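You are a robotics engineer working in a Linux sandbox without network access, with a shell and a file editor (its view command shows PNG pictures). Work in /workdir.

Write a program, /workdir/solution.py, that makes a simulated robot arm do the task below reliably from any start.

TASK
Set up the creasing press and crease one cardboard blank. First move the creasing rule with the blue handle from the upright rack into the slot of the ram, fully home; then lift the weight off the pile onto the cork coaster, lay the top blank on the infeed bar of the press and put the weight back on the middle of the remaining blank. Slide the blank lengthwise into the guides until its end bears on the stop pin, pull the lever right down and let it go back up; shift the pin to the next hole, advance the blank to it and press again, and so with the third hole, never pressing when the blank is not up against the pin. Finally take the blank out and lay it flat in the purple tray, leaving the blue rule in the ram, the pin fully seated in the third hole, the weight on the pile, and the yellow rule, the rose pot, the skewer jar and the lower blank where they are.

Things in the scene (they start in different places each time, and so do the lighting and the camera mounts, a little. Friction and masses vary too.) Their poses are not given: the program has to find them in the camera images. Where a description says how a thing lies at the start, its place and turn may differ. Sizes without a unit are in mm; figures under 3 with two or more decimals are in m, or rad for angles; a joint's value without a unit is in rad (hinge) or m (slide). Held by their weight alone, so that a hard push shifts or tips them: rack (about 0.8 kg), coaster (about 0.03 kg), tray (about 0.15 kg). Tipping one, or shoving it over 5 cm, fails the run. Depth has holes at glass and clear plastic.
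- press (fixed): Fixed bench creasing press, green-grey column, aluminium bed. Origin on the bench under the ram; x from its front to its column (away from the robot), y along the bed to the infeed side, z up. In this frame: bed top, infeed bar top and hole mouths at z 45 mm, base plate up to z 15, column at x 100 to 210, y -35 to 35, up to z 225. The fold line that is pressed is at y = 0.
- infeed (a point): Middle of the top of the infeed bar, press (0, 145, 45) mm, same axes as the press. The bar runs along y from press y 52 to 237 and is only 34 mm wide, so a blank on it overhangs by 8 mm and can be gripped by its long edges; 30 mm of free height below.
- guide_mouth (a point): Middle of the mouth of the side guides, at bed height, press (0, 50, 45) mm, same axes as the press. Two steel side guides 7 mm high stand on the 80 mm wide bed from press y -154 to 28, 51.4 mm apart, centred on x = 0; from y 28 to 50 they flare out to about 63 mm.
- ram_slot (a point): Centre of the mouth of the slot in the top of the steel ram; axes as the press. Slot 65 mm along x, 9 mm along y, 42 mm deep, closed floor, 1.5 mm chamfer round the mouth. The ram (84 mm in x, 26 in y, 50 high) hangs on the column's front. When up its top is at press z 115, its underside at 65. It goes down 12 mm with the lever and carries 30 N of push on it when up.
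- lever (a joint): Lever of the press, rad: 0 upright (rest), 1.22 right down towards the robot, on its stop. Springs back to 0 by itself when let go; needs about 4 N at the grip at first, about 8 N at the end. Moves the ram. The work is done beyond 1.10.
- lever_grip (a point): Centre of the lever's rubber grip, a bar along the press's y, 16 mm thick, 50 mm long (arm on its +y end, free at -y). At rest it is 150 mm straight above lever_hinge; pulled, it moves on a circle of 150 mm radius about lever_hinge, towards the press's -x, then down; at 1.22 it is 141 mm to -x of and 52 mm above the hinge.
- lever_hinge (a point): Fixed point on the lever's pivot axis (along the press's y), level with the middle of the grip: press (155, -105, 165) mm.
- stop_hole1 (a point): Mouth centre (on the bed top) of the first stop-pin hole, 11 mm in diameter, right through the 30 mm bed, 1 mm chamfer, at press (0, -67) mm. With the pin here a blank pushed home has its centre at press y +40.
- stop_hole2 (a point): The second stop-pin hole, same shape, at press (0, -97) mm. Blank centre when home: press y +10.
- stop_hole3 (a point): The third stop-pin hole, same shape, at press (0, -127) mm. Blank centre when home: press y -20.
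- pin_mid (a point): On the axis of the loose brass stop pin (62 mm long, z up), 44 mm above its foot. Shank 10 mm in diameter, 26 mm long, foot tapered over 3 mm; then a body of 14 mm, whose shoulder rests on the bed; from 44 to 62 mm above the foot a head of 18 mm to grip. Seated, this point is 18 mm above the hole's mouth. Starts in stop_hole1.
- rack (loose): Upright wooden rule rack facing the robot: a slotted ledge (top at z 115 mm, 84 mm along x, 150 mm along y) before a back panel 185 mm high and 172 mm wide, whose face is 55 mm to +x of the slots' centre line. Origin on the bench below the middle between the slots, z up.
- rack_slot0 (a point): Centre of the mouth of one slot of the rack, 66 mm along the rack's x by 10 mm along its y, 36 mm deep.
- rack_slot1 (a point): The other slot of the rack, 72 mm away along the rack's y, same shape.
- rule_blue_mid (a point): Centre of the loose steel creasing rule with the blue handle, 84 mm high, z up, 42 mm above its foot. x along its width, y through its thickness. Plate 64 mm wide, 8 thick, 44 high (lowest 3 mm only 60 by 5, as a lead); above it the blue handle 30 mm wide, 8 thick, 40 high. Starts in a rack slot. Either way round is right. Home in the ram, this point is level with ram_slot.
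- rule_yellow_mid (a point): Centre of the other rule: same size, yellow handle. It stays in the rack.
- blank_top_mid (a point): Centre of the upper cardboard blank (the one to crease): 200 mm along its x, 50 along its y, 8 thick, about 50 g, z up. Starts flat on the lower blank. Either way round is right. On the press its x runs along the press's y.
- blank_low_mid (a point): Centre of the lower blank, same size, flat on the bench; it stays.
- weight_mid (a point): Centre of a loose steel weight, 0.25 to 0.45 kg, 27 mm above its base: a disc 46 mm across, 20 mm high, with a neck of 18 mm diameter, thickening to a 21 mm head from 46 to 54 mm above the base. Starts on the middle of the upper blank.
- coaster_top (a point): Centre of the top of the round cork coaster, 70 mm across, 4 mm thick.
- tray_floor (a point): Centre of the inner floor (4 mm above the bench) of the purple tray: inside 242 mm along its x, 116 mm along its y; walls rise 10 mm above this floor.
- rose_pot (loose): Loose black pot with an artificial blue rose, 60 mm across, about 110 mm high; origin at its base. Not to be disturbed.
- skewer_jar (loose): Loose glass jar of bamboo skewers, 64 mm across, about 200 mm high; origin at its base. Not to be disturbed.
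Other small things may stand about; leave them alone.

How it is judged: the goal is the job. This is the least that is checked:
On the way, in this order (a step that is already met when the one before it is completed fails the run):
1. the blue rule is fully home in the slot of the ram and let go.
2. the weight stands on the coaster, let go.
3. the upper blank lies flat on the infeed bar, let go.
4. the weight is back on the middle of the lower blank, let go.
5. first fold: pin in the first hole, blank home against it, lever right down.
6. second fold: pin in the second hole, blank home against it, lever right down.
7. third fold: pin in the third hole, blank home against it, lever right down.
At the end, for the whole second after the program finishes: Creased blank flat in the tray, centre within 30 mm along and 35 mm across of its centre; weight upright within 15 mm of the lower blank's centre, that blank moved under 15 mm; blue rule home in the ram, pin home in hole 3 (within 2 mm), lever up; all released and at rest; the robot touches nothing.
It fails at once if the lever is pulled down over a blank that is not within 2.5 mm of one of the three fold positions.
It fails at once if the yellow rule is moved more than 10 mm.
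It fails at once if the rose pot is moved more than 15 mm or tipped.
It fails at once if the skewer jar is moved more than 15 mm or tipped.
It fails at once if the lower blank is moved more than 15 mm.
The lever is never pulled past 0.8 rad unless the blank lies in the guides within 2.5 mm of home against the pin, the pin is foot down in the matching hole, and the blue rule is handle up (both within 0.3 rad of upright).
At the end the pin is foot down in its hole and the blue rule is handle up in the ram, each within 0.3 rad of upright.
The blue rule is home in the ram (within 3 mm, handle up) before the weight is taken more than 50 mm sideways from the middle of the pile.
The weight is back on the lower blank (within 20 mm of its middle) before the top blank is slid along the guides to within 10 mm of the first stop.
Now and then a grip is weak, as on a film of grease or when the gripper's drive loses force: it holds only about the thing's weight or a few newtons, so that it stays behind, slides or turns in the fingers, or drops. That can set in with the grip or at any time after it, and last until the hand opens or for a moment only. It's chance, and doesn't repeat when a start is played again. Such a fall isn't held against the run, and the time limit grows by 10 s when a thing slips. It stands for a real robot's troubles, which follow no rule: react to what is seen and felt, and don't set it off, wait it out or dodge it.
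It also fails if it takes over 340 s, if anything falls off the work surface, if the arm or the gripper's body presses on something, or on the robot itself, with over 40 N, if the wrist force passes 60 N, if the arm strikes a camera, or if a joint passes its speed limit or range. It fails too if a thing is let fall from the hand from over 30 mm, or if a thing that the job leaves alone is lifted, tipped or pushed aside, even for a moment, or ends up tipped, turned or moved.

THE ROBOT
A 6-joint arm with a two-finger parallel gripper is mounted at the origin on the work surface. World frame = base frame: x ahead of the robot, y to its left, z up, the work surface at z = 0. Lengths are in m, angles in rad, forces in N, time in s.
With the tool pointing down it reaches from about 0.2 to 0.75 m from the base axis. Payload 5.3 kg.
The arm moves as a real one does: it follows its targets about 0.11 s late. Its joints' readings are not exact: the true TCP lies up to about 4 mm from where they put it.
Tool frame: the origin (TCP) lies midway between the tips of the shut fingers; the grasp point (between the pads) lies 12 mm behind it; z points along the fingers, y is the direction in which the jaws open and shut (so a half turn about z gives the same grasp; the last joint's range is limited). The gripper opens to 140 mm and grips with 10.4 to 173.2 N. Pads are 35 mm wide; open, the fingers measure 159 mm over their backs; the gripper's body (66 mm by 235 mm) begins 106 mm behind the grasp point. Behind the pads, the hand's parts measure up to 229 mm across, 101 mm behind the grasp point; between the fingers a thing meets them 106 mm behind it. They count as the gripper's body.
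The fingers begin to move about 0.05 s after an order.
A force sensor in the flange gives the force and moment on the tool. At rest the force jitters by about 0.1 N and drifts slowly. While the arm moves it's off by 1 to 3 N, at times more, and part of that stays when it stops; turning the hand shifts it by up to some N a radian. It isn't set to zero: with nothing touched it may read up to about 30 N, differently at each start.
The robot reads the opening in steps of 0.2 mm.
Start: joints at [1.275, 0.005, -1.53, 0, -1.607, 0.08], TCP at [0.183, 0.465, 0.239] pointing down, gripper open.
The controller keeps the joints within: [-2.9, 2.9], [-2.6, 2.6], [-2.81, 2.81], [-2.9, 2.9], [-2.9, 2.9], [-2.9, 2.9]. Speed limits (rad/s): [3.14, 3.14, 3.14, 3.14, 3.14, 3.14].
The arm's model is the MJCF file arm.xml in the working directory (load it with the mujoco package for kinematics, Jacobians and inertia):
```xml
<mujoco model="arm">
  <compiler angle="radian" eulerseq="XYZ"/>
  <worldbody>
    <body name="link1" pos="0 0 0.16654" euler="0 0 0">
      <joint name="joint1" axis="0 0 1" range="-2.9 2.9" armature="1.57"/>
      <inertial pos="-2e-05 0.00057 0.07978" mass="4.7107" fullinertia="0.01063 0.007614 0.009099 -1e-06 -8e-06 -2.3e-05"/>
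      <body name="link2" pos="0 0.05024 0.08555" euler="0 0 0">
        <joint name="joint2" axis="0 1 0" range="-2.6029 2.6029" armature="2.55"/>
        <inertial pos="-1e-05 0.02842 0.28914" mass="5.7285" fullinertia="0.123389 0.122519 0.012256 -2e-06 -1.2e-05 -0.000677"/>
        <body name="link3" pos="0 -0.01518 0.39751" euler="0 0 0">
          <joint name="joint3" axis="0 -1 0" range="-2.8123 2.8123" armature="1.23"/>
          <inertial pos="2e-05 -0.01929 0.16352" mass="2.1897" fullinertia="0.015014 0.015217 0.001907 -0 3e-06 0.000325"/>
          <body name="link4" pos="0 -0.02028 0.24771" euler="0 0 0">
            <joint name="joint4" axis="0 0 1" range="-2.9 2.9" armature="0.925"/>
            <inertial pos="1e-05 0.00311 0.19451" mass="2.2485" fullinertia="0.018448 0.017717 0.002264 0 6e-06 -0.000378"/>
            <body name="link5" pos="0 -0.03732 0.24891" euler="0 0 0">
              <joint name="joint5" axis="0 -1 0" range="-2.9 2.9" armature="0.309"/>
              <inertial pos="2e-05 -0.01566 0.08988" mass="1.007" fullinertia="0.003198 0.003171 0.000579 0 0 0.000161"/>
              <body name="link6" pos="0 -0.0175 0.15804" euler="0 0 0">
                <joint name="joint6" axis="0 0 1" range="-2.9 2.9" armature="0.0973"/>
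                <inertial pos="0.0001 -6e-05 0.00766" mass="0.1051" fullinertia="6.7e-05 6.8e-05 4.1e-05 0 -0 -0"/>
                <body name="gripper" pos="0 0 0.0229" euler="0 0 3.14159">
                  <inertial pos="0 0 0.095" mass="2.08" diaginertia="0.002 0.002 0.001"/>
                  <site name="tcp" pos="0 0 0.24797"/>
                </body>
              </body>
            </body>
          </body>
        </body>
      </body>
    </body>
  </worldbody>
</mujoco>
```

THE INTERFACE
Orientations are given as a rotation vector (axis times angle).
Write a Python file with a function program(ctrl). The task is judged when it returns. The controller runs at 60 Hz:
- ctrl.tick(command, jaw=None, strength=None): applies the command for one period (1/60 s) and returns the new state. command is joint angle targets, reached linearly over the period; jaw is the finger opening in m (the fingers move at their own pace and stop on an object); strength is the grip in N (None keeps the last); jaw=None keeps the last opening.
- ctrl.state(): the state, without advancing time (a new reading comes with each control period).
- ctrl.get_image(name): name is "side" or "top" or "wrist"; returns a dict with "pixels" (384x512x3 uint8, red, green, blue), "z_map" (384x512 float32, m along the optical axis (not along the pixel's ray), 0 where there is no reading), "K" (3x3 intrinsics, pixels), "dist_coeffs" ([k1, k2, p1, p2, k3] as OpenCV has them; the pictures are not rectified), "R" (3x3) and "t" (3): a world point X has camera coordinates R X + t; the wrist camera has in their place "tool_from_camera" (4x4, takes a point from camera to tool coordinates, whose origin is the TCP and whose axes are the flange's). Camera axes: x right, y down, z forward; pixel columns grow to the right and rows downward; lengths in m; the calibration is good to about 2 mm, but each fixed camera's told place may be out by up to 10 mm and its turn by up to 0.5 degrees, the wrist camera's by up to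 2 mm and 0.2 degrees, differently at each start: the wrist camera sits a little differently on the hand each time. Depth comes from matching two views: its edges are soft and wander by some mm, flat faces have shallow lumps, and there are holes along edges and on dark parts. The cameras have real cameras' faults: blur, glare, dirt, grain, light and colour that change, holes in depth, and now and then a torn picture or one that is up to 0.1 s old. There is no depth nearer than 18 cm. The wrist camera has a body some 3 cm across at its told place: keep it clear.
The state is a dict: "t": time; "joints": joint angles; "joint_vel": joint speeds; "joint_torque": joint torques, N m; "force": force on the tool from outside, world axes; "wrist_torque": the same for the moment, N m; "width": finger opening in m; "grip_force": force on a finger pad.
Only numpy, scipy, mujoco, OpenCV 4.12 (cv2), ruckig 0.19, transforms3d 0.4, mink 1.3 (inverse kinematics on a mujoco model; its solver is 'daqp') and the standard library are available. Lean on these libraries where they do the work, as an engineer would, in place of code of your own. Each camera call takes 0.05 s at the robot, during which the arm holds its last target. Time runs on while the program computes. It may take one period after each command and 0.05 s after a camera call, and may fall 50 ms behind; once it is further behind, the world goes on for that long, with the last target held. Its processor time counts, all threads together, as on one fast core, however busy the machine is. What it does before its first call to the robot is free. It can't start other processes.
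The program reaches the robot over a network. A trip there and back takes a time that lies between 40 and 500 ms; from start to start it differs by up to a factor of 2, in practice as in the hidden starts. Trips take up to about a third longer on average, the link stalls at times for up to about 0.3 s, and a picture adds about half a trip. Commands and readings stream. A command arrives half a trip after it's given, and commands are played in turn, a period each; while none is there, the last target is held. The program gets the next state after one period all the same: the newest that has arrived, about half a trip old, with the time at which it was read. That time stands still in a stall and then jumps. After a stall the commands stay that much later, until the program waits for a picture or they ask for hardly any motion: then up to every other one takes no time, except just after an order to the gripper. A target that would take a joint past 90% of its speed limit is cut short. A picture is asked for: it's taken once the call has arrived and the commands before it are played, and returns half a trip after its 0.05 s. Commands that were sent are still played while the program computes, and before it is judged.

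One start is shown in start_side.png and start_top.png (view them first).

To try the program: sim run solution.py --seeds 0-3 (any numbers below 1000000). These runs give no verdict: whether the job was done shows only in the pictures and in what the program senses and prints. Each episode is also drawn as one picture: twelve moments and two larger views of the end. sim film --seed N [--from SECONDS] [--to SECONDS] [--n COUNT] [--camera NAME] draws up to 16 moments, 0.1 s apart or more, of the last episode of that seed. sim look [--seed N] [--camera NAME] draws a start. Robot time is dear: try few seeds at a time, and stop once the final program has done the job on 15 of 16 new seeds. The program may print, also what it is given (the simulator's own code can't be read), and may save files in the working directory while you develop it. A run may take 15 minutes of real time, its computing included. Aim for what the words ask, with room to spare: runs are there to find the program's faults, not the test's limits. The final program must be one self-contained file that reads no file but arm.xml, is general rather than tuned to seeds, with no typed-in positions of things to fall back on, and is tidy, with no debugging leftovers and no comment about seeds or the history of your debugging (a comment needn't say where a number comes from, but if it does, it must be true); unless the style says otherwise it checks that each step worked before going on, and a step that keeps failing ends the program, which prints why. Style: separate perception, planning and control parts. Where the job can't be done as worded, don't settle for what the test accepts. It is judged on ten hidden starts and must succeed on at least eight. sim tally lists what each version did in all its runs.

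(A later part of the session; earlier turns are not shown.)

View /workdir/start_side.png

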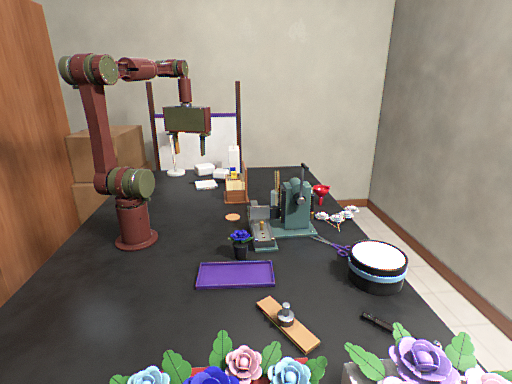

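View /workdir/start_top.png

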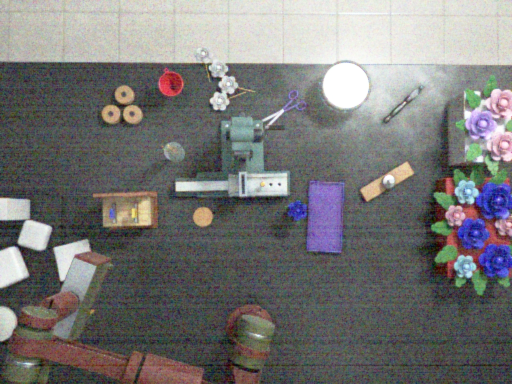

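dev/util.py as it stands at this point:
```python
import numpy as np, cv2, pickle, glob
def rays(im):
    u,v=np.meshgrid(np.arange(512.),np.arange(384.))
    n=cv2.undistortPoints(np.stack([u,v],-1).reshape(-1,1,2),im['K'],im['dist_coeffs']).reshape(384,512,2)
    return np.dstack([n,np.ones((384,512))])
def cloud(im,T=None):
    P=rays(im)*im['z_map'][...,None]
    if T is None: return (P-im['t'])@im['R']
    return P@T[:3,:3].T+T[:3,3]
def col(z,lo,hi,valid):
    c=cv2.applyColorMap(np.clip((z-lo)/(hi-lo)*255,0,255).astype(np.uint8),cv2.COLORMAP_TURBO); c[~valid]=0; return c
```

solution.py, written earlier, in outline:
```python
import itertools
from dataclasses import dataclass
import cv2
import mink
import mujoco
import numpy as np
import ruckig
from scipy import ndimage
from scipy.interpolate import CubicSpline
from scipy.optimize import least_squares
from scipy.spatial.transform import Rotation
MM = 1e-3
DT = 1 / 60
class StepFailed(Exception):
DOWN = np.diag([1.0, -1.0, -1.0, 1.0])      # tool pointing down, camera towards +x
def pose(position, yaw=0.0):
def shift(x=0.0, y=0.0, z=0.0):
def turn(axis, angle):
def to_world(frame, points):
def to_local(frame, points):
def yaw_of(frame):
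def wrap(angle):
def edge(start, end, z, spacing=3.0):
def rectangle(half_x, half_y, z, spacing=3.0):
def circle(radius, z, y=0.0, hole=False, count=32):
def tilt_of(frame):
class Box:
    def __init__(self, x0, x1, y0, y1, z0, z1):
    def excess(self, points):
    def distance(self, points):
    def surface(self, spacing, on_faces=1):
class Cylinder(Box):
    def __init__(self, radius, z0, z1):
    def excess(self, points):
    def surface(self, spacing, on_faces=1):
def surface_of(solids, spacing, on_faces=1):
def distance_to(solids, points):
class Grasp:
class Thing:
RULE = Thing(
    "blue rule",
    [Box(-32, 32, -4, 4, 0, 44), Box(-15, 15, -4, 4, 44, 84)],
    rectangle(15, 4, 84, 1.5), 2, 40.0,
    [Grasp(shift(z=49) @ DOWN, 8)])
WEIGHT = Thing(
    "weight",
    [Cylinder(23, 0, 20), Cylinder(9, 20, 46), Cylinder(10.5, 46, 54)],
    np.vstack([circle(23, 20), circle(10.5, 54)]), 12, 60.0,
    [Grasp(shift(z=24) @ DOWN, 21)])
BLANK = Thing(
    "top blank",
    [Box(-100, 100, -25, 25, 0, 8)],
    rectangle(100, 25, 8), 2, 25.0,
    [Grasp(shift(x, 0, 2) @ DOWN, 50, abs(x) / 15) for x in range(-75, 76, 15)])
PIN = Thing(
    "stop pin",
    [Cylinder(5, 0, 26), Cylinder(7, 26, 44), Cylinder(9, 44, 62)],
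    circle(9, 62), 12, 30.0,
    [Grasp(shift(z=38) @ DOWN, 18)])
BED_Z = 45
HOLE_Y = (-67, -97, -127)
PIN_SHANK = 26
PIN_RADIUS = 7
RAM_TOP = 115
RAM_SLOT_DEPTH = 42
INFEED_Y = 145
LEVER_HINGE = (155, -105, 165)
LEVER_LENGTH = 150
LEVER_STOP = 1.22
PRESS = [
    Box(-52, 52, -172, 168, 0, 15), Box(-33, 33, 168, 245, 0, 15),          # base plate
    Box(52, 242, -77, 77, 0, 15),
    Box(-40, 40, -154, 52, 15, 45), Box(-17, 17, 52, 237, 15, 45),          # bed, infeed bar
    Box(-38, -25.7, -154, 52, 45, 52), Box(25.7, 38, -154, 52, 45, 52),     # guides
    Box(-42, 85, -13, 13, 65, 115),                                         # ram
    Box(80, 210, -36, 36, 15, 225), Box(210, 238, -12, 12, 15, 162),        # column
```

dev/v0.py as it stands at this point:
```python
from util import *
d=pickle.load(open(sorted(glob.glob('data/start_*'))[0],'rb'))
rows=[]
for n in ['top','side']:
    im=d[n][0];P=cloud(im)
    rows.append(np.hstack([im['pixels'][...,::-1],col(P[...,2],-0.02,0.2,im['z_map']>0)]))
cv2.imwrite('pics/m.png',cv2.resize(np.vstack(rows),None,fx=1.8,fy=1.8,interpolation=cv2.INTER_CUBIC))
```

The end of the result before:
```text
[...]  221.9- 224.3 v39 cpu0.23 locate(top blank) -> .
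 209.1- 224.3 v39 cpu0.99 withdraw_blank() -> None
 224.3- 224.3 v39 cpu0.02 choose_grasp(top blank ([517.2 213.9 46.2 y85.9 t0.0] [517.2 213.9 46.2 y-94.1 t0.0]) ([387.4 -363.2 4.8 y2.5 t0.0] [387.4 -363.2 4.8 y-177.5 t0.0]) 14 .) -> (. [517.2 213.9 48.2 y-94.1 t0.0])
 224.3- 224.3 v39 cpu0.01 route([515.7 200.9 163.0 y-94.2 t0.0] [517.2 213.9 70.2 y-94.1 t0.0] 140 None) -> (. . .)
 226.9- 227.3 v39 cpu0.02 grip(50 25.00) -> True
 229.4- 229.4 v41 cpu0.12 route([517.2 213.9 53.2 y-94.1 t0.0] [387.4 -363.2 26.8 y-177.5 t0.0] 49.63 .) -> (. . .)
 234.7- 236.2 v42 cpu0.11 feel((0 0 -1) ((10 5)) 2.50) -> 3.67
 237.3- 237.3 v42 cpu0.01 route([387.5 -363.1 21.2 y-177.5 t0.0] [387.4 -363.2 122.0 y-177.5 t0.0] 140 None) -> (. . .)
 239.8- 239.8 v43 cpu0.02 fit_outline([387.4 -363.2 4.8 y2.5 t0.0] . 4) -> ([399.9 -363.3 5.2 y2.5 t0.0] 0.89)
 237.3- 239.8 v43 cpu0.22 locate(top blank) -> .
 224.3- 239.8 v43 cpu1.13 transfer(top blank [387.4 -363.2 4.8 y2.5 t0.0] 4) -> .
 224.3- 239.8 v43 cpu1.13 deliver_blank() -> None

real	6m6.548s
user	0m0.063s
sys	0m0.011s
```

```bash
cd /workdir; cat > dev/tr.py <<'E'
import sys,pickle;sys.path.insert(0,'/workdir')
from solution import *
np.set_printoptions(precision=1,suppress=True,linewidth=190,sign=' ')
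d=pickle.load(open(f'data/rec_{sys.argv[1]}.pkl','rb'));T=d['ticks'];k=Kinematics()
for a,b,n in zip(*[iter(map(float,sys.argv[2:]))]*3):
  for r in T[(T[:,0]>=a)&(T[:,0]<=b)][::int(n)]:
    c=k.forward(r[1:7])[:3,3]*1e3;m=k.forward(r[7:13])[:3,3]*1e3
    print('%.2f'%r[0],'at',m,'lead',c-m,'F',r[13:16],'M',r[16:19]*100,'w %.1f g %.1f'%(r[19]*1e3,r[20]))
  print()
E
cat > dev/vw.py <<'E'
import sys;from util import *
d=pickle.load(open(f'data/rec_{sys.argv[1]}.pkl','rb'));L=[]
crop='c' in sys.argv
for i in [int(a) for a in sys.argv[2:] if a!='c']:
    v=d['views'][i];im=v['im'];P=cloud(im,v['tool']@im['tool_from_camera']);z=v['tool'][2,3]
    A=[im['pixels'][...,::-1],col(P[...,2],*((z-.06,z+.04) if crop else(-.005,.13)),im['z_map']>0)]
    if crop:A=[cv2.resize(a[120:312,125:381],(512,384),interpolation=cv2.INTER_NEAREST) for a in A]
    x=np.ascontiguousarray(np.hstack(A));cv2.putText(x,'v%d t%.1f'%(i,v['t']),(5,20),0,.6,(0,255,255),2);L.append(x)
L+=[L[0]*0]*(len(L)%2)
cv2.imwrite('pics/m.png',np.vstack([np.hstack(L[i:i+2]) for i in range(0,len(L),2)]))
E
python dev/tr.py 2 191.6 194.2 4 116.5 119.6 6 126.5 131.5 10 39.5 45.5 12 | cut -c1-150; python dev/vw.py 2 c 8 10 16 17 21 22 30 31
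```

View /workdir/pics/film_15_2.png

View /workdir/pics/m.png

```text
191.61 at [ 513.   167.2   41.9] lead [ 0.3 -0.1 -0.1] F [ -3.5  -1.6 -10.4] M [ -3.2 -17.3   3.3] w 63.9 g 0.0
191.67 at [ 513.1  167.2   41.8] lead [ 0.2 -0.2  0.1] F [ -3.1  -1.6 -10.1] M [ -3.3 -18.4   2.9] w 63.9 g 0.0
191.73 at [ 513.2  167.2   41.7] lead [ 0.1 -0.2  0.1] F [ -3.6  -1.7 -10.1] M [ -3.  -18.    2.8] w 63.9 g 0.0
191.80 at [ 513.2  167.2   41.7] lead [ 0.1 -0.2  0.1] F [ -3.4  -1.5 -10.2] M [ -2.8 -17.5   3.3] w 63.9 g 0.0
191.88 at [ 513.2  167.2   41.7] lead [ 0.1 -0.2  0.1] F [-3.8 -1.8 -9.7] M [ -3.4 -17.7   3.9] w 63.9 g 0.0
191.93 at [ 513.2  167.2   41.7] lead [ 0.1 -0.2  0.1] F [ -3.6  -1.2 -10. ] M [ -2.6 -18.    3.7] w 63.9 g 0.0
192.00 at [ 513.2  167.2   41.7] lead [ 0.1 -0.2  0.1] F [ -3.6  -1.4 -10. ] M [ -2.6 -19.1   2.7] w 63.7 g 0.0
192.07 at [ 513.1  167.2   41.7] lead [ 0.1 -0.2  0.1] F [ -3.6  -1.6 -10. ] M [ -3.1 -18.1   2.9] w 51.8 g 0.0
192.13 at [ 513.2  167.2   41.8] lead [ 0.  -0.2  0. ] F [ -3.3  -1.5 -10.1] M [ -4.  -18.2   3.2] w 49.8 g 15.0
192.19 at [ 513.2  167.3   41.7] lead [ 0.1 -0.2  0.1] F [ -3.8  -1.6 -10. ] M [ -3.6 -16.9   1.9] w 49.8 g 15.0
192.26 at [ 513.2  167.3   41.7] lead [ 0.1 -0.2  0.1] F [-3.5 -1.6 -9.6] M [ -4.3 -17.9   2.8] w 49.8 g 15.0
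192.33 at [ 513.2  167.3   41.7] lead [ 0.1 -0.2  0.1] F [ -3.3  -1.4 -10.1] M [ -4.7 -17.6   3. ] w 49.8 g 15.0
192.39 at [ 513.2  167.3   41.7] lead [ 0.1 -0.2  0.1] F [ -3.4  -1.6 -10.1] M [ -5.  -18.3   3.1] w 49.8 g 15.0
192.47 at [ 513.2  167.3   41.8] lead [ 0.  -0.2  0. ] F [ -3.2  -1.5 -10. ] M [ -3.8 -18.6   2.9] w 49.8 g 15.0
192.54 at [ 513.2  167.2   41.7] lead [-0.1 -2.2  0.1] F [-3.5 -1.8 -9.7] M [ -4.8 -17.7   3.1] w 49.8 g 15.0
192.58 at [ 513.2  167.3   41.7] lead [-0.2 -4.2  0.1] F [-3.4 -1.4 -9.9] M [ -3.6 -18.4   3.6] w 49.8 g 15.0
192.67 at [ 513.1  167.2   41.7] lead [-0.3 -6.2  0.1] F [-3.  -0.8 -4. ] M [  9.7 -26.2   0.8] w 49.8 g 15.0
192.72 at [ 513.   167.2   41.7] lead [-0.4 -8.1  0.3] F [-3.6 -0.5  4.9] M [  9.4 -17.2  -0.1] w 49.8 g 15.0
192.79 at [ 513.   166.9   41.6] lead [-0.5 -8.9  0.5] F [-3.9  3.8 12.4] M [98.9 -0.1 -7.8] w 49.8 g 15.0
192.86 at [ 513.1  166.    41.6] lead [-0.3 -4.1  0.3] F [-4.3  4.8 16.3] M [120.8  19.1 -30.6] w 49.8 g 15.0
192.93 at [ 512.9  164.3   41.6] lead [ 0.2  2.   0. ] F [-5.1  4.6 16. ] M [113.7  23.5 -36.1] w 49.8 g 15.0
193.00 at [ 512.8  163.1   41.6] lead [ 0.3  3.2  0. ] F [-5.   4.1 14.9] M [113.8  19.7 -34.4] w 49.8 g 15.0
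193.07 at [ 512.7  163.4   41.5] lead [ 0.4  2.9  0.1] F [ 0.  -3.1 -6.4] M [-23.5 -61.3   7.6] w 50.1 g 0.0
193.13 at [ 511.7  165.    40.5] lead [ 1.4  1.4  1.1] F [ -4.4  -0.7 -10.4] M [ 2.3 -7.9  2.7] w 59.4 g 0.0
193.21 at [ 511.5  165.4   40.3] lead [ 1.6  1.   1.3] F [-3.4 -1.1 -9.6] M [ -0.6 -18.4   2.8] w 63.0 g 0.0
193.27 at [ 511.5  165.3   40.3] lead [ 1.6  1.   1.3] F [-3.3 -1.6 -9.8] M [ -3.  -19.9   3.3] w 63.7 g 0.0
193.32 at [ 511.5  165.4   40.3] lead [ 1.6  1.   1.3] F [ -3.8  -1.5 -10.1] M [ -3.5 -18.9   3.8] w 63.9 g 0.0
193.40 at [ 511.5  165.4   40.3] lead [ 1.6  1.   1.3] F [-3.6 -1.5 -9.9] M [ -2.3 -19.    3.5] w 63.9 g 0.0
193.46 at [ 511.5  165.3   40.3] lead [ 1.6  1.   1.4] F [ -3.5  -1.7 -10. ] M [ -2.7 -18.4   3. ] w 63.9 g 0.0
193.54 at [ 511.5  165.3   40.3] lead [ 1.6  1.   2.9] F [-3.2 -1.4 -9.8] M [ -2.9 -18.1   2.6] w 63.9 g 0.0
193.61 at [ 511.5  165.3   40.3] lead [ 1.6  1.   7.5] F [-3.  -1.5 -9.9] M [ -1.6 -18.6   3.1] w 63.9 g 0.0
193.67 at [ 511.6  165.4   40.4] lead [  1.5   1.   15.8] F [ -3.8  -2.1 -10.7] M [ -3.1 -15.9   4.2] w 63.9 g 0.0
193.73 at [ 512.8  165.9   41.4] lead [  0.3   0.5  26.4] F [ -4.1  -1.7 -10.7] M [ -5.3 -12.3   3.2] w 63.9 g 0.0
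193.80 at [ 514.6  166.6   43.7] lead [-1.5 -0.3 37.2] F [ -1.9  -0.9 -10.4] M [  1.9 -33.3   3.9] w 63.9 g 0.0
193.87 at [ 513.6  166.2   49.2] lead [-0.5  0.2 44.5] F [ -3.   -0.9 -13.8] M [ -4.1 -16.1   3.2] w 63.9 g 0.0
193.93 at [ 513.   166.    59.3] lead [  0.1   0.4  44.9] F [ -3.8  -2.8 -11.6] M [ -4.8 -13.2   3.7] w 63.9 g 0.0
194.01 at [ 513.6  166.2   73.6] lead [-0.5  0.2 37.6] F [-2.7 -2.3 -9.7] M [ -1.3 -19.1   2.3] w 63.9 g 0.0
194.07 at [ 514.1  166.4   84.9] lead [-0.9 -0.  29.4] F [-3.4 -1.7 -8.9] M [ -2.6 -18.7   3.4] w 63.9 g 0.0
194.14 at [ 514.5  166.6   97.6] lead [-1.3 -0.2 17.5] F [-4.8 -2.6 -8.4] M [ -1.8 -22.    3.5] w 63.9 g 0.0
194.19 at [ 514.5  166.5  104.1] lead [-1.4 -0.2 10.9] F [-3.7 -1.3 -8.2] M [ -3.1 -20.4   2.1] w 63.9 g 0.0

116.51 at [ 511.6  146.5   46.1] lead [-0.1 -3.9  0.1] F [ -3.6  -1.  -11. ] M [  0.2 -18.4   2.1] w 49.8 g 15.0
116.61 at [ 511.4  143.8   46.2] lead [ 0.1 -1.5  0. ] F [ -3.8  -1.7 -11.1] M [ -8.  -18.6   2.3] w 49.8 g 15.0
116.70 at [ 511.3  142.9   46.2] lead [ 0.1 -1.2  0. ] F [ -3.4  -1.  -10.8] M [ -2.3 -18.3   3.5] w 49.8 g 15.0
116.80 at [ 511.4  142.6   46.2] lead [-0.  -1.5  0. ] F [ -3.6  -1.  -10.5] M [ -0.1 -18.2   3.3] w 49.8 g 15.0
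116.90 at [ 511.3  142.1   46.2] lead [ 0.  -1.6  0. ] F [ -3.4  -1.  -10.8] M [ -0.6 -18.5   2.6] w 49.8 g 15.0
117.00 at [ 511.2  141.5   46.1] lead [ 0.  -1.6  0.1] F [ -3.5  -1.2 -10.9] M [ -1.1 -18.9   2.4] w 49.8 g 15.0
117.10 at [ 511.2  140.9   46.1] lead [ 0.1 -1.6  0.1] F [ -3.7  -1.  -10.6] M [ -1.3 -18.2   2. ] w 49.8 g 15.0
117.20 at [ 511.1  140.3   46.2] lead [ 0.  -1.6  0. ] F [ -3.6  -0.9 -10.9] M [ -0.4 -17.9   2. ] w 49.8 g 15.0
117.30 at [ 511.1  139.7   46.2] lead [ 0.  -1.6  0. ] F [ -3.7  -0.9 -10.5] M [ -1.9 -18.2   2.1] w 49.8 g 15.0
117.41 at [ 511.   139.    46.1] lead [ 0.1 -1.5  0.1] F [ -3.5  -1.5 -10.7] M [ -0.9 -18.1   2.5] w 49.8 g 15.0
117.50 at [ 511.   138.6   46.2] lead [ 0.  -1.6  0. ] F [ -3.8  -0.7 -11. ] M [ -1.9 -18.8   2.3] w 49.8 g 15.0
117.60 at [ 511.   138.    46.2] lead [ 0.  -1.6  0. ] F [ -3.7  -1.3 -10.9] M [ -1.8 -19.2   2. ] w 49.8 g 15.0
117.70 at [ 510.9  137.4   46.2] lead [ 0.  -1.7  0.1] F [ -3.7  -0.9 -10.4] M [ -1.3 -18.7   2.7] w 49.8 g 15.0
117.80 at [ 510.9  136.8   46.2] lead [ 0.  -1.6  0. ] F [ -4.1  -0.6 -10.6] M [  0.7 -17.8   2.5] w 49.8 g 15.0
117.91 at [ 510.8  136.2   46.1] lead [ 0.  -1.6  0.1] F [ -3.4  -0.6 -10.2] M [ 11.1 -19.3   2.1] w 49.8 g 15.0
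117.94 at [ 510.9  136.    46.2] lead [-0.  -2.1  0. ] F [ -4.1   0.1 -10.3] M [ 16.3 -18.4   1.3] w 49.8 g 15.0
118.11 at [ 511.   135.4   46.3] lead [-0.2 -2.1 -0.1] F [ -4.    2.8 -10.4] M [ 95.7 -17.7  -2. ] w 49.8 g 15.0
118.20 at [ 511.   135.3   46.3] lead [-0.2 -2.3 -0.1] F [ -3.8   3.5 -10.4] M [114.1 -18.8  -2.3] w 49.8 g 15.0
118.31 at [ 511.   135.1   46.4] lead [ 0.   0.1  0. ] F [ -3.9   6.4 -10.2] M [195.2 -18.3  -4.7] w 49.8 g 15.0
118.40 at [ 511.   134.9   46.5] lead [ 0.   0.3 -0.1] F [ -3.5   9.3 -10.6] M [272.8 -18.4  -7.3] w 49.8 g 15.0
118.50 at [ 510.9  134.9   46.6] lead [ 0.1  0.4 -0.2] F [ -3.9  10.9 -10.7] M [304.9 -15.7 -12.9] w 49.8 g 20.0
118.60 at [ 511.2  134.6   46.6] lead [-0.2  0.6 -0.2] F [ -2.8  -2.6 -10.1] M [-17.8 -27.2   2.6] w 59.4 g 0.0
118.69 at [ 511.1  134.7   46.6] lead [-0.1  0.6 -0.2] F [-3.4 -1.7 -9.8] M [ -5.4 -18.5   2.6] w 63.3 g 0.0
118.78 at [ 511.1  134.6   46.6] lead [-0.1  0.6 -0.2] F [ -3.1  -1.6 -10.1] M [ -5.6 -17.2   2.8] w 63.9 g 0.0
118.89 at [ 511.2  134.7   46.6] lead [-0.2  0.6 -0.2] F [ -3.5  -1.  -10. ] M [ -3.2 -17.8   2.5] w 63.9 g 0.0
119.01 at [ 511.2  134.7   46.6] lead [-0.2  0.6  0.8] F [ -3.5  -1.1 -10. ] M [ -4.  -17.2   2.8] w 63.9 g 0.0
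119.10 at [ 511.1  134.7   46.6] lead [-0.1  0.6  7.7] F [ -3.4  -1.6 -10.2] M [ -2.6 -17.7   2.7] w 63.9 g 0.0
119.21 at [ 511.2  134.6   46.6] lead [-0.2  0.6 23.2] F [ -3.4  -0.9 -10.1] M [ -3.7 -17.6   2.4] w 63.9 g 0.0
119.30 at [ 510.9  134.6   47.2] lead [  0.1   0.6  43.6] F [ -2.2  -0.7 -12.3] M [ -1.5 -22.7   2.9] w 63.9 g 0.0
119.40 at [ 509.2  134.    56.8] lead [  1.8   1.2  54.5] F [ -3.4  -1.3 -14.4] M [ -6.  -14.1   2.9] w 63.9 g 0.0
119.50 at [ 509.9  134.2   75.6] lead [  1.1   1.   50. ] F [ -3.7  -1.6 -12.1] M [ -3.4 -20.3   2.4] w 63.9 g 0.0
119.60 at [ 510.6  134.5   96.9] lead [  0.4   0.7  34.3] F [-4.5 -2.6 -9.5] M [ -3.1 -18.9   3. ] w 63.9 g 0.0

126.50 at [604.6 -59.7 282.6] lead [-25.6   2.4 -11.7] F [ 0.4 -1.1 -3.2] M [-20.8 -87.4   5.6] w 19.2 g 3.4
126.66 at [586.2 -58.4 273.2] lead [-24.    2.3 -15.9] F [-0.4 -1.2 -3.1] M [-19.9 -69.5   3.9] w 19.2 g 3.3
126.82 at [569.4 -57.2 261.4] lead [-21.8   2.1 -20. ] F [-0.4 -0.2 -4. ] M [-19.5 -59.8   4.5] w 19.0 g 3.3
126.99 at [553.5 -56.1 246. ] lead [-17.6   1.9 -22.5] F [-1.7 -1.5 -3.8] M [-19.5 -50.2   4.8] w 19.0 g 3.3
127.17 at [540.5 -55.2 228.5] lead [-11.3   1.4 -18.9] F [-1.7 -0.4 -2.2] M [-13.6 -43.3   7. ] w 19.0 g 3.4
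127.33 at [531.7 -54.5 212.5] lead [-4.4  1.  -7.6] F [-3.1 -0.1 -3.5] M [ -8.  -21.9  11.3] w 19.0 g 3.3
127.49 at [528.4 -54.3 205.1] lead [-1.1  0.8 -0.3] F [-2.6 -0.7 -3.9] M [ -7.2 -12.9  10. ] w 19.0 g 3.1
127.66 at [528.1 -54.3 204.2] lead [-0.9  0.8  0.6] F [-2.1 -1.4 -3.2] M [-10.6 -16.9   9.2] w 19.0 g 3.0
127.83 at [528.2 -54.3 204.3] lead [-0.9  0.8  0.6] F [-2.2 -1.3 -3.2] M [ -9.  -16.3   8.7] w 19.0 g 3.0
128.00 at [528.2 -54.3 204.3] lead [-0.9  0.8  0.6] F [-2.4 -1.3 -3. ] M [ -8.4 -15.8   9.7] w 19.0 g 3.0
128.12 at [528.2 -54.3 204.3] lead [-0.9  0.8  0.6] F [-2.1 -1.6 -3.1] M [-10.  -16.2   9.5] w 19.0 g 3.0
128.33 at [528.2 -54.3 204.3] lead [-0.9  0.8  0.5] F [-2.2 -0.9 -2.8] M [ -8.8 -15.7   8.6] w 19.0 g 3.0
128.50 at [528.2 -54.4 204.3] lead [-0.9  0.8  0.6] F [-2.2 -1.3 -3.1] M [ -9.2 -15.7   9.1] w 19.0 g 3.0
128.67 at [528.2 -54.3 204.3] lead [-0.9  0.8  0.6] F [-2.2 -1.4 -3. ] M [ -9.1 -15.5   9.6] w 19.0 g 3.0
128.83 at [528.2 -54.3 204.3] lead [-0.9  0.8  0.6] F [-2.3 -1.2 -3.1] M [ -9.9 -15.8   8.5] w 19.0 g 3.0
128.99 at [528.2 -54.3 204.3] lead [-0.9  0.8  0.5] F [-1.9 -1.5 -3.1] M [ -9.6 -15.8  10. ] w 19.0 g 3.0
129.17 at [528.2 -54.3 204.3] lead [-1.2  0.8 -0.2] F [-2.  -1.1 -2.8] M [ -8.9 -15.1   8.5] w 19.0 g 3.0
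129.32 at [527.8 -54.3 203.4] lead [-1.1  0.8 -0.2] F [-2.3 -0.7 -3.1] M [  6.3 -23.3  23.7] w 19.0 g 3.1
129.49 at [527.7 -54.3 202.8] lead [-1.4  0.8 -0.6] F [-2.3 -1.9 -3. ] M [-21.6 -17.8  -0.4] w 19.0 g 3.1
129.66 at [527.4 -54.3 201.9] lead [-1.4  0.8 -0.6] F [-1.8 -2.  -3.3] M [-19.1 -19.8   0.8] w 19.0 g 3.1
129.83 at [527.  -54.2 200.9] lead [-1.4  0.8 -0.6] F [-1.6 -1.8 -3.3] M [-16.2 -20.3   4.3] w 19.0 g 3.1
130.00 at [526.7 -54.2 200. ] lead [-1.4  0.8 -0.6] F [-1.6 -0.5 -3.3] M [ -1.5 -23.   16.6] w 19.0 g 3.1
130.16 at [526.4 -54.2 199.2] lead [-1.4  0.8 -0.7] F [-2.7 -0.8 -3.2] M [ -8.4 -20.2   9.6] w 19.0 g 3.1
130.32 at [526.  -54.2 198.2] lead [-1.4  0.8 -0.7] F [-2.4 -1.1 -3.1] M [-11.1 -21.3   6.8] w 19.0 g 3.1
130.47 at [525.7 -54.2 197.4] lead [-1.4  0.8 -0.9] F [-3.  -1.3 -2.9] M [ -9.6 -17.9   8.5] w 19.0 g 3.0
130.67 at [525.8 -54.2 197.1] lead [-1.9  0.9 -1.5] F [-1.4 -1.3 -1.1] M [-14.5 -66.5   8.1] w 19.2 g 4.0
130.82 at [526.  -54.2 197. ] lead [-2.3  0.9 -2.1] F [-1.5 -1.5  0.4] M [-18.3 -97.    8.2] w 19.2 g 4.6
130.99 at [526.1 -54.2 196.9] lead [-2.4  0.9 -2.1] F [-1.5 -1.3  2.1] M [ -21.2 -122.6    9. ] w 19.2 g 5.1
131.17 at [526.1 -54.3 196.9] lead [-0.  0. -0.] F [-1.9 -1.6  1.5] M [ -21.9 -105.7    6.9] w 19.2 g 4.8
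131.33 at [526.8 -54.4 197.4] lead [-0.5  0.3  0.9] F [-2.1 -1.5 -3.2] M [-11.9 -19.2   6.9] w 19.0 g 3.1
131.49 at [526.8 -54.4 197.5] lead [ 0.5  0.7  6.7] F [-2.3 -1.4 -3.4] M [-16.4 -17.1   2.8] w 19.0 g 3.1

39.50 at [ 505.1   56.5  170.6] lead [ 0.1 -0.2 -1.8] F [ -2.3  -4.1 -11.4] M [16.6 -5.7 -2.8] w 7.9 g 40.0
39.68 at [ 505.3   56.6  170.5] lead [-0.1 -0.2 -1.7] F [ -1.5  -3.9 -11.1] M [ 17.3 -15.5  -2.2] w 7.9 g 40.0
39.90 at [ 505.1   56.5  169.3] lead [ 0.1 -0.2 -1.3] F [ -2.6  -3.2 -11.5] M [17.3 -5.9 -2.7] w 7.9 g 40.0
40.08 at [ 505.3   56.6  168.4] lead [-0.2 -0.3 -1.6] F [ -2.5  -3.5 -11.2] M [16.1 -8.  -2.7] w 7.9 g 40.0
40.31 at [ 505.1   56.6  166.7] lead [ 0.  -0.2 -1.1] F [ -1.8  -3.6 -11.4] M [17.7 -5.6 -1.7] w 7.9 g 40.0
40.50 at [ 505.2   56.6  165.7] lead [ 0.  -0.2 -1.3] F [ -2.4  -3.5 -11.5] M [16.3 -5.1 -2.6] w 7.9 g 40.0
40.68 at [ 505.2   56.   164.8] lead [-0.1  0.3 -1.6] F [ -2.1  -3.4 -11.2] M [14.5 -6.3 -2.7] w 7.9 g 40.0
40.91 at [ 505.2   56.   163.4] lead [-0.1  0.3 -1.4] F [ -2.   -3.2 -11.5] M [16.1 -6.1 -3.2] w 7.9 g 40.0
41.08 at [ 505.3   56.   162.4] lead [-0.1  0.3 -1.6] F [ -1.9  -3.6 -11.4] M [16.6 -6.2 -2. ] w 7.9 g 40.0
41.31 at [ 505.3   56.   161.3] lead [-0.1  0.3 -1.7] F [ -2.   -3.7 -10.5] M [ 15.2 -23.2  -2.2] w 7.9 g 40.0
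41.51 at [ 505.5   56.1  160.1] lead [-0.3  0.3 -2.2] F [ -0.7  -3.7 -11. ] M [ 14.4 -43.   -2. ] w 7.9 g 40.0
41.70 at [ 505.6   56.   158.4] lead [-0.4  0.3 -3.7] F [ -0.2  -3.6 -10.7] M [ 12.  -65.8  -2.5] w 7.9 g 40.0
41.91 at [ 505.6   56.   155.2] lead [-0.4  0.3 -3.7] F [  0.3  -3.6 -10.3] M [ 10.3 -90.   -2.6] w 7.9 g 40.0
42.11 at [ 505.5   56.   152.1] lead [-0.3  0.3 -3.8] F [  0.9  -3.4 -10.6] M [   8.9 -106.5   -1.9] w 7.9 g 40.0
42.30 at [ 505.5   56.   149. ] lead [-0.2  0.3 -3.9] F [ 1.6 -3.9 -9.6] M [   8.3 -119.1   -1.7] w 7.9 g 40.0
42.50 at [ 505.5   56.1  145.8] lead [-0.   0.3 -3.9] F [  2.1  -3.9 -10.4] M [   8.5 -124.6   -2.1] w 7.9 g 40.0
42.69 at [ 505.6   56.   142.7] lead [ 0.1  0.3 -4. ] F [  1.4  -4.4 -10.5] M [   8.2 -120.9   -2. ] w 7.9 g 40.0
42.90 at [ 505.6   56.   139.3] lead [ 0.2  0.3 -3.8] F [  1.3  -4.1 -10.8] M [   9.6 -106.6   -3.1] w 7.9 g 40.0
43.10 at [ 505.6   56.1  136.1] lead [ 0.2  0.2 -3.8] F [  0.3  -3.7 -10.2] M [ 11.1 -91.7  -3. ] w 7.9 g 40.0
43.30 at [ 505.6   56.1  132.9] lead [ 0.2  0.3 -3.8] F [  0.1  -3.8 -10.4] M [ 12.5 -73.5  -3.2] w 7.9 g 40.0
43.50 at [ 505.7   56.1  129.6] lead [ 0.2  0.2 -2.9] F [ -0.5  -3.6 -10.6] M [ 12.8 -56.   -2.5] w 7.9 g 40.0
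43.71 at [ 505.7   55.8  126.7] lead [ 0.2  0.5 -0.9] F [ -1.2  -3.4 -10.7] M [ 15.5 -37.8  -3.2] w 7.9 g 40.0
43.80 at [ 505.7   55.7  126.3] lead [ 0.2  0.6 -1.4] F [ -1.3  -3.3 -11. ] M [ 13.8 -25.1  -2.5] w 7.9 g 40.0
44.10 at [ 505.8   56.3  125.4] lead [ 0.1  0.  -1.6] F [ -1.7  -3.7 -11.3] M [ 16.7 -10.9  -1.4] w 7.9 g 40.0
44.31 at [ 505.8   56.3  124.8] lead [ 0.1  0.  -1.9] F [ -2.5  -3.8 -11.2] M [16.4 -4.8 -3. ] w 7.9 g 40.0
44.49 at [ 505.7   56.3  123.6] lead [ 0.2  0.  -1.7] F [ -2.   -3.8 -11.2] M [14.2 -5.9 -2.2] w 7.9 g 40.0
44.70 at [ 505.9   56.3  122.9] lead [-0. -0. -2.] F [-3.1 -3.4 -5.9] M [13.9 15.  -2.8] w 7.9 g 40.0
44.89 at [ 506.3   56.4  122.8] lead [-0.3 -0.   0. ] F [-5.2 -3.5  3.3] M [ 7.1 55.  -2.5] w 7.9 g 40.0
45.10 at [ 506.6   56.4  122.7] lead [-0.5 -0.1  0. ] F [-5.9 -3.5  9.1] M [ 9.6 77.3 -0.3] w 7.9 g 20.0
45.30 at [ 506.4   56.4  122.4] lead [-0.4 -0.1  0.4] F [-2.1 -3.5 -9.7] M [16.7 -6.5 -3.3] w 21.5 g 0.0
45.49 at [ 506.4   56.4  122.4] lead [-0.3 -0.1  0.5] F [ -2.1  -3.5 -10.1] M [16.  -4.3 -2.3] w 21.9 g 0.0
```

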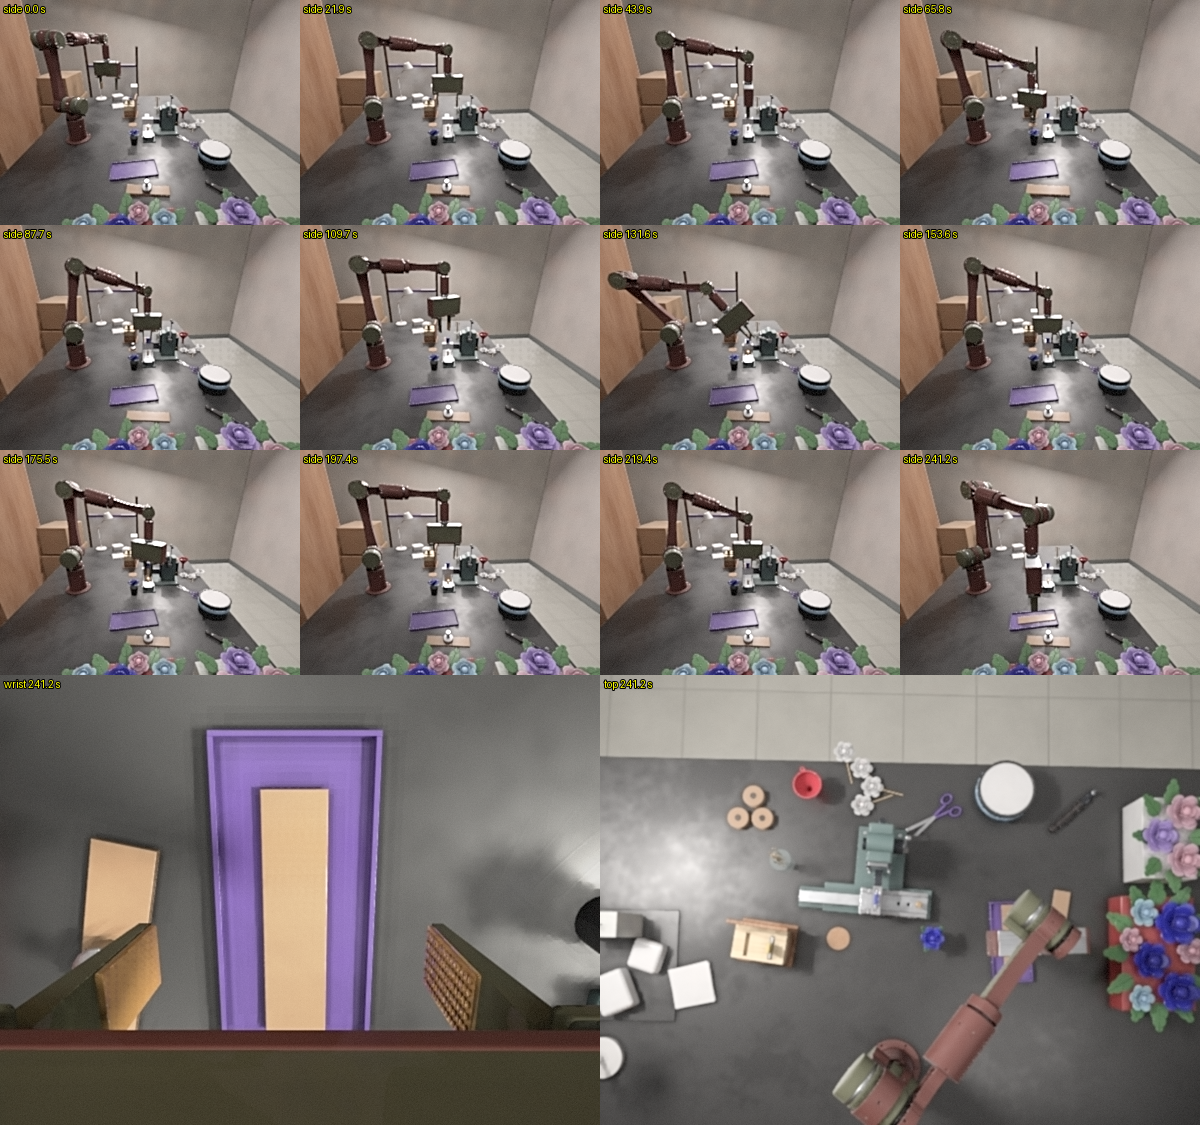

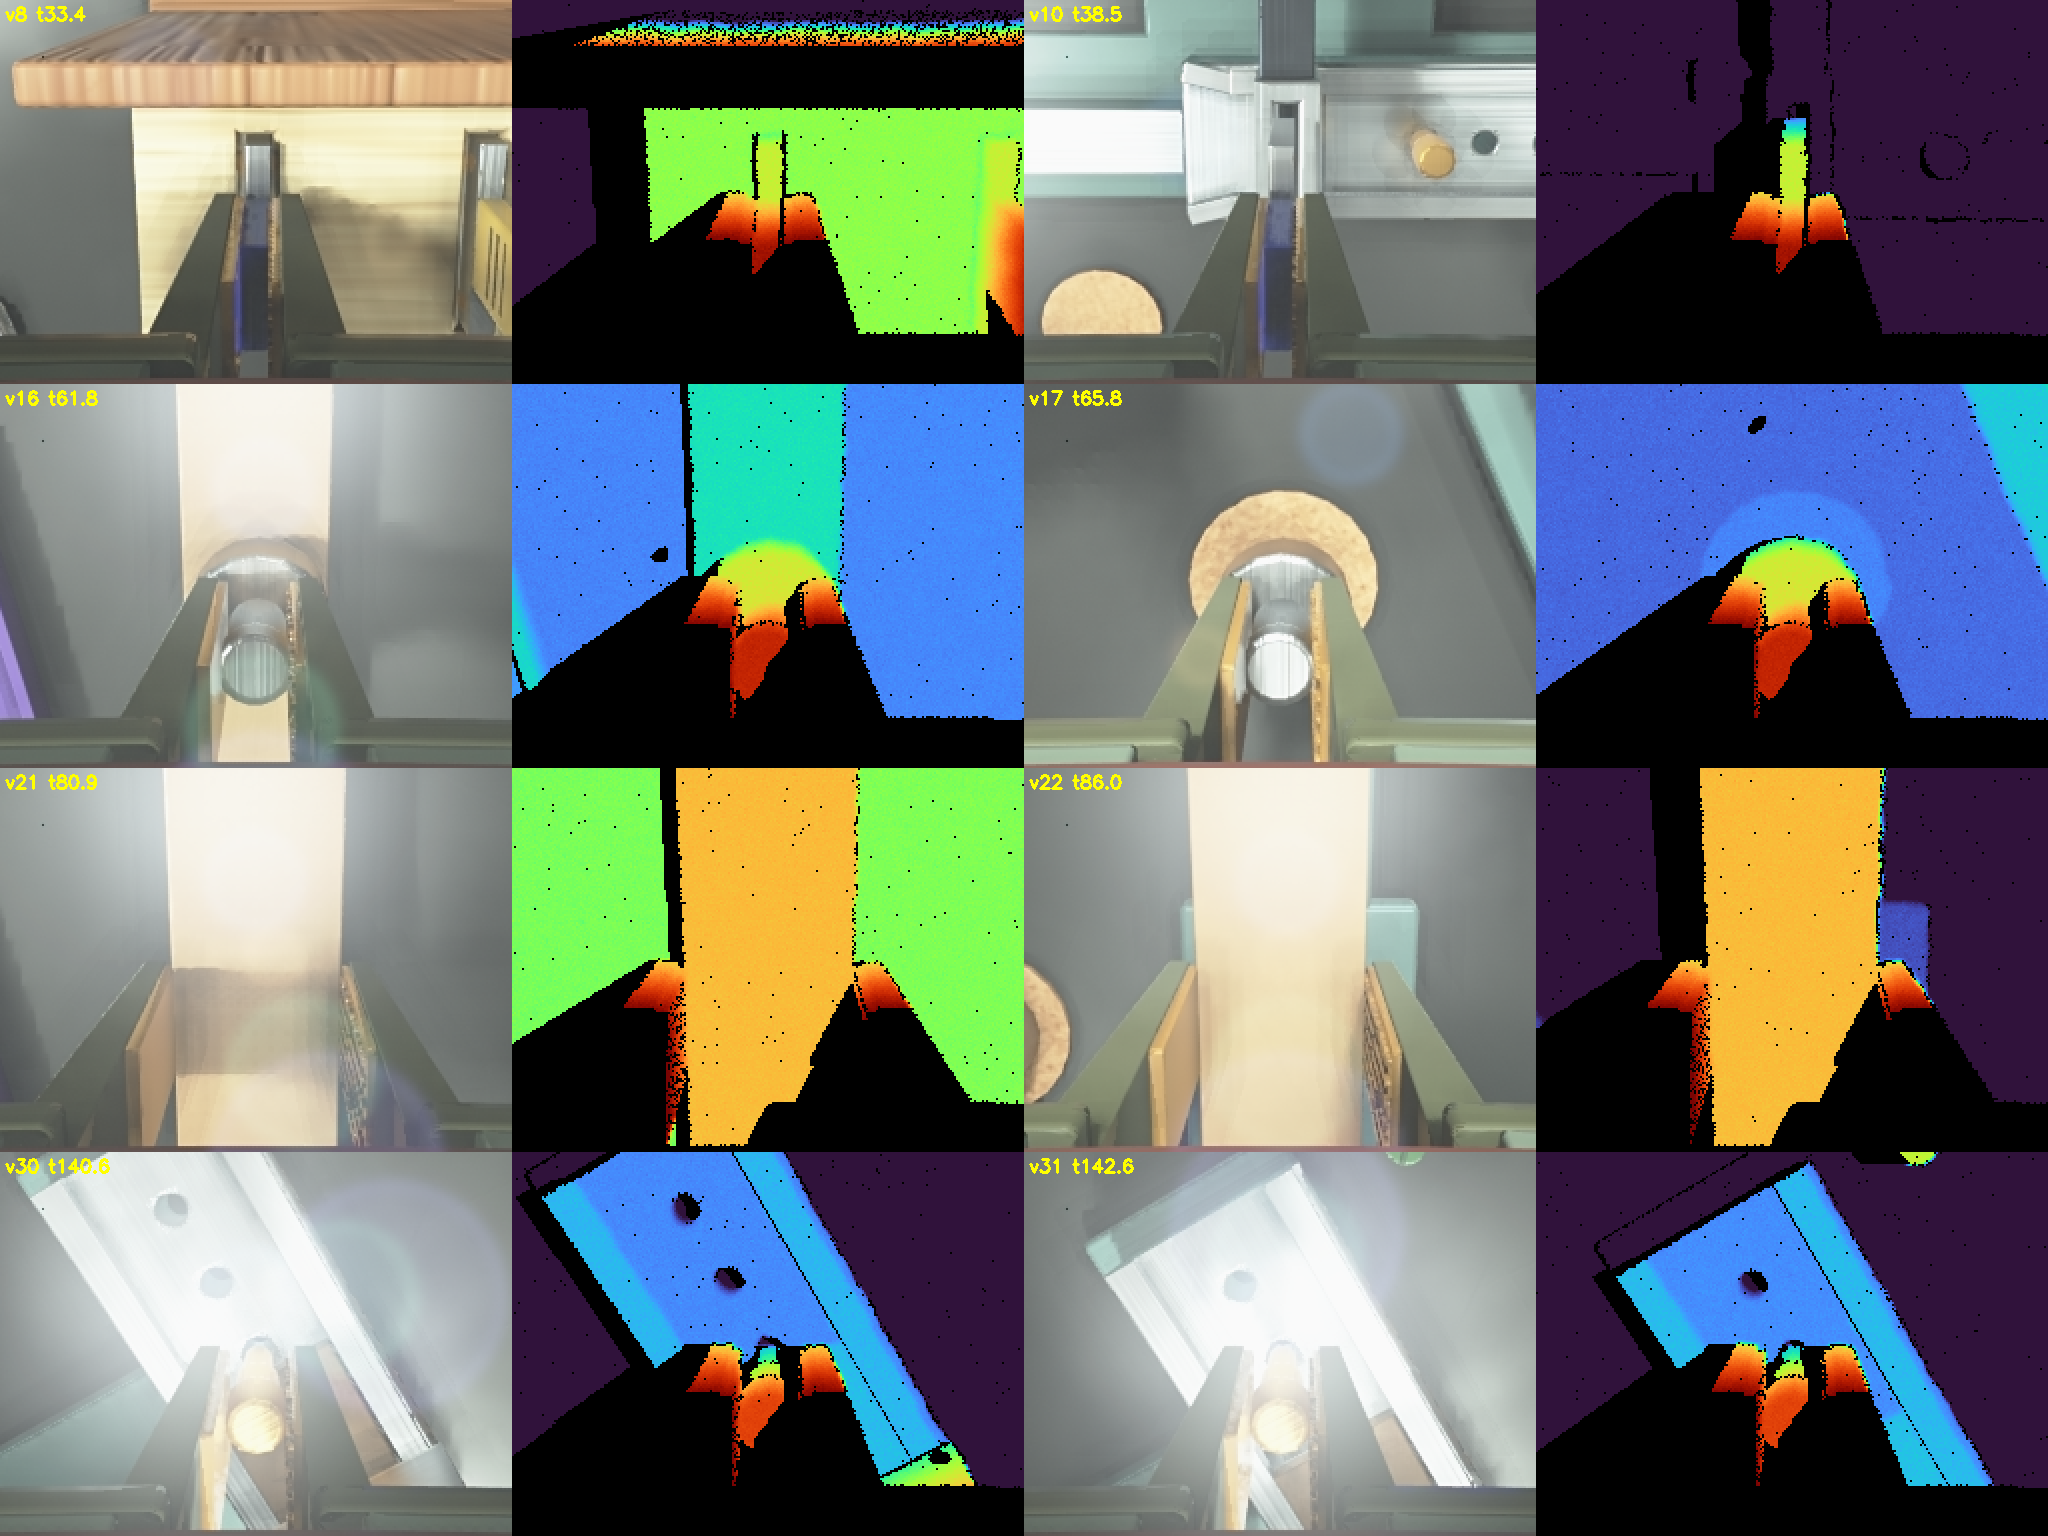

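```bash
cd /workdir; cat > dev/ld.py <<'E'
import sys,pickle,time;sys.path.insert(0,'/workdir')
from solution import *
np.set_printoptions(precision=2,suppress=True,linewidth=190)
def load(s): return pickle.load(open(f'data/rec_{s}.pkl','rb'))
def view(d,i): v=d['views'][i]; return View([v['im']],v['tool'],v['me'])
def f(T): return np.r_[T[:3,3]*1e3,np.degrees(yaw_of(T)),np.degrees(tilt_of(T))]
E
cd /workdir; cat > dev/t1.py <<'E'
from ld import *
d=load(2);P=d['views'][27]['poses']
F,s=view(d,27).fit_outline(P['pile'],BLANK.outline);print(f(P['pile']),f(F),s)
for i in(28,33,38):
    v=view(d,i);F,s=v.fit_outline(P['press'],PRESS_OUTLINE,reach=4,swing=0);print(f(F)-f(P['press']),s,blank_front(v,P['press']))
    y=blank_front(v,P['press']);o=np.vstack([edge((-24,0),(-11,0),53,1),edge((11,0),(24,0),53,1)])
    G,s=v.fit_outline(P['press']@shift(0,y),o,reach=3,swing=0);print('  edge',to_local(P['press'],G[:3,3]),s)
    p,_=v.within(P['press'],Box(-15,15,-145,-50,78,85));print('  pin',p.mean(0),len(p))
E
python dev/t1.py; python dev/vw.py 2 14 27 28 33
```

View /workdir/pics/m.png

```text
[ 448.87 -511.1     1.15   -9.13    0.  ] [ 448.7  -511.64    1.53   -9.16    0.  ] 0.9166666666666666
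[-0.03 -0.15 -0.04  0.    0.  ] 0.5826086956521739 -58.8312578783579
  edge [  1.02 -60.13  -0.15] 1.0
  pin [  0.18 -67.27  80.59] 282
[-0.05 -0.2  -0.06  0.    0.  ] 0.5217391304347826 -89.53092789184342
  edge [  0.37 -89.76  -0.22] 1.0
  pin [  0.16 -96.33  80.78] 315
[ 0.31 -0.12 -0.04  0.    0.  ] 0.4956521739130435 -93.0379324338266
  edge [  0.05 -93.21  -0.22] 1.0
  pin [   0.05 -127.08   80.72] 356
```

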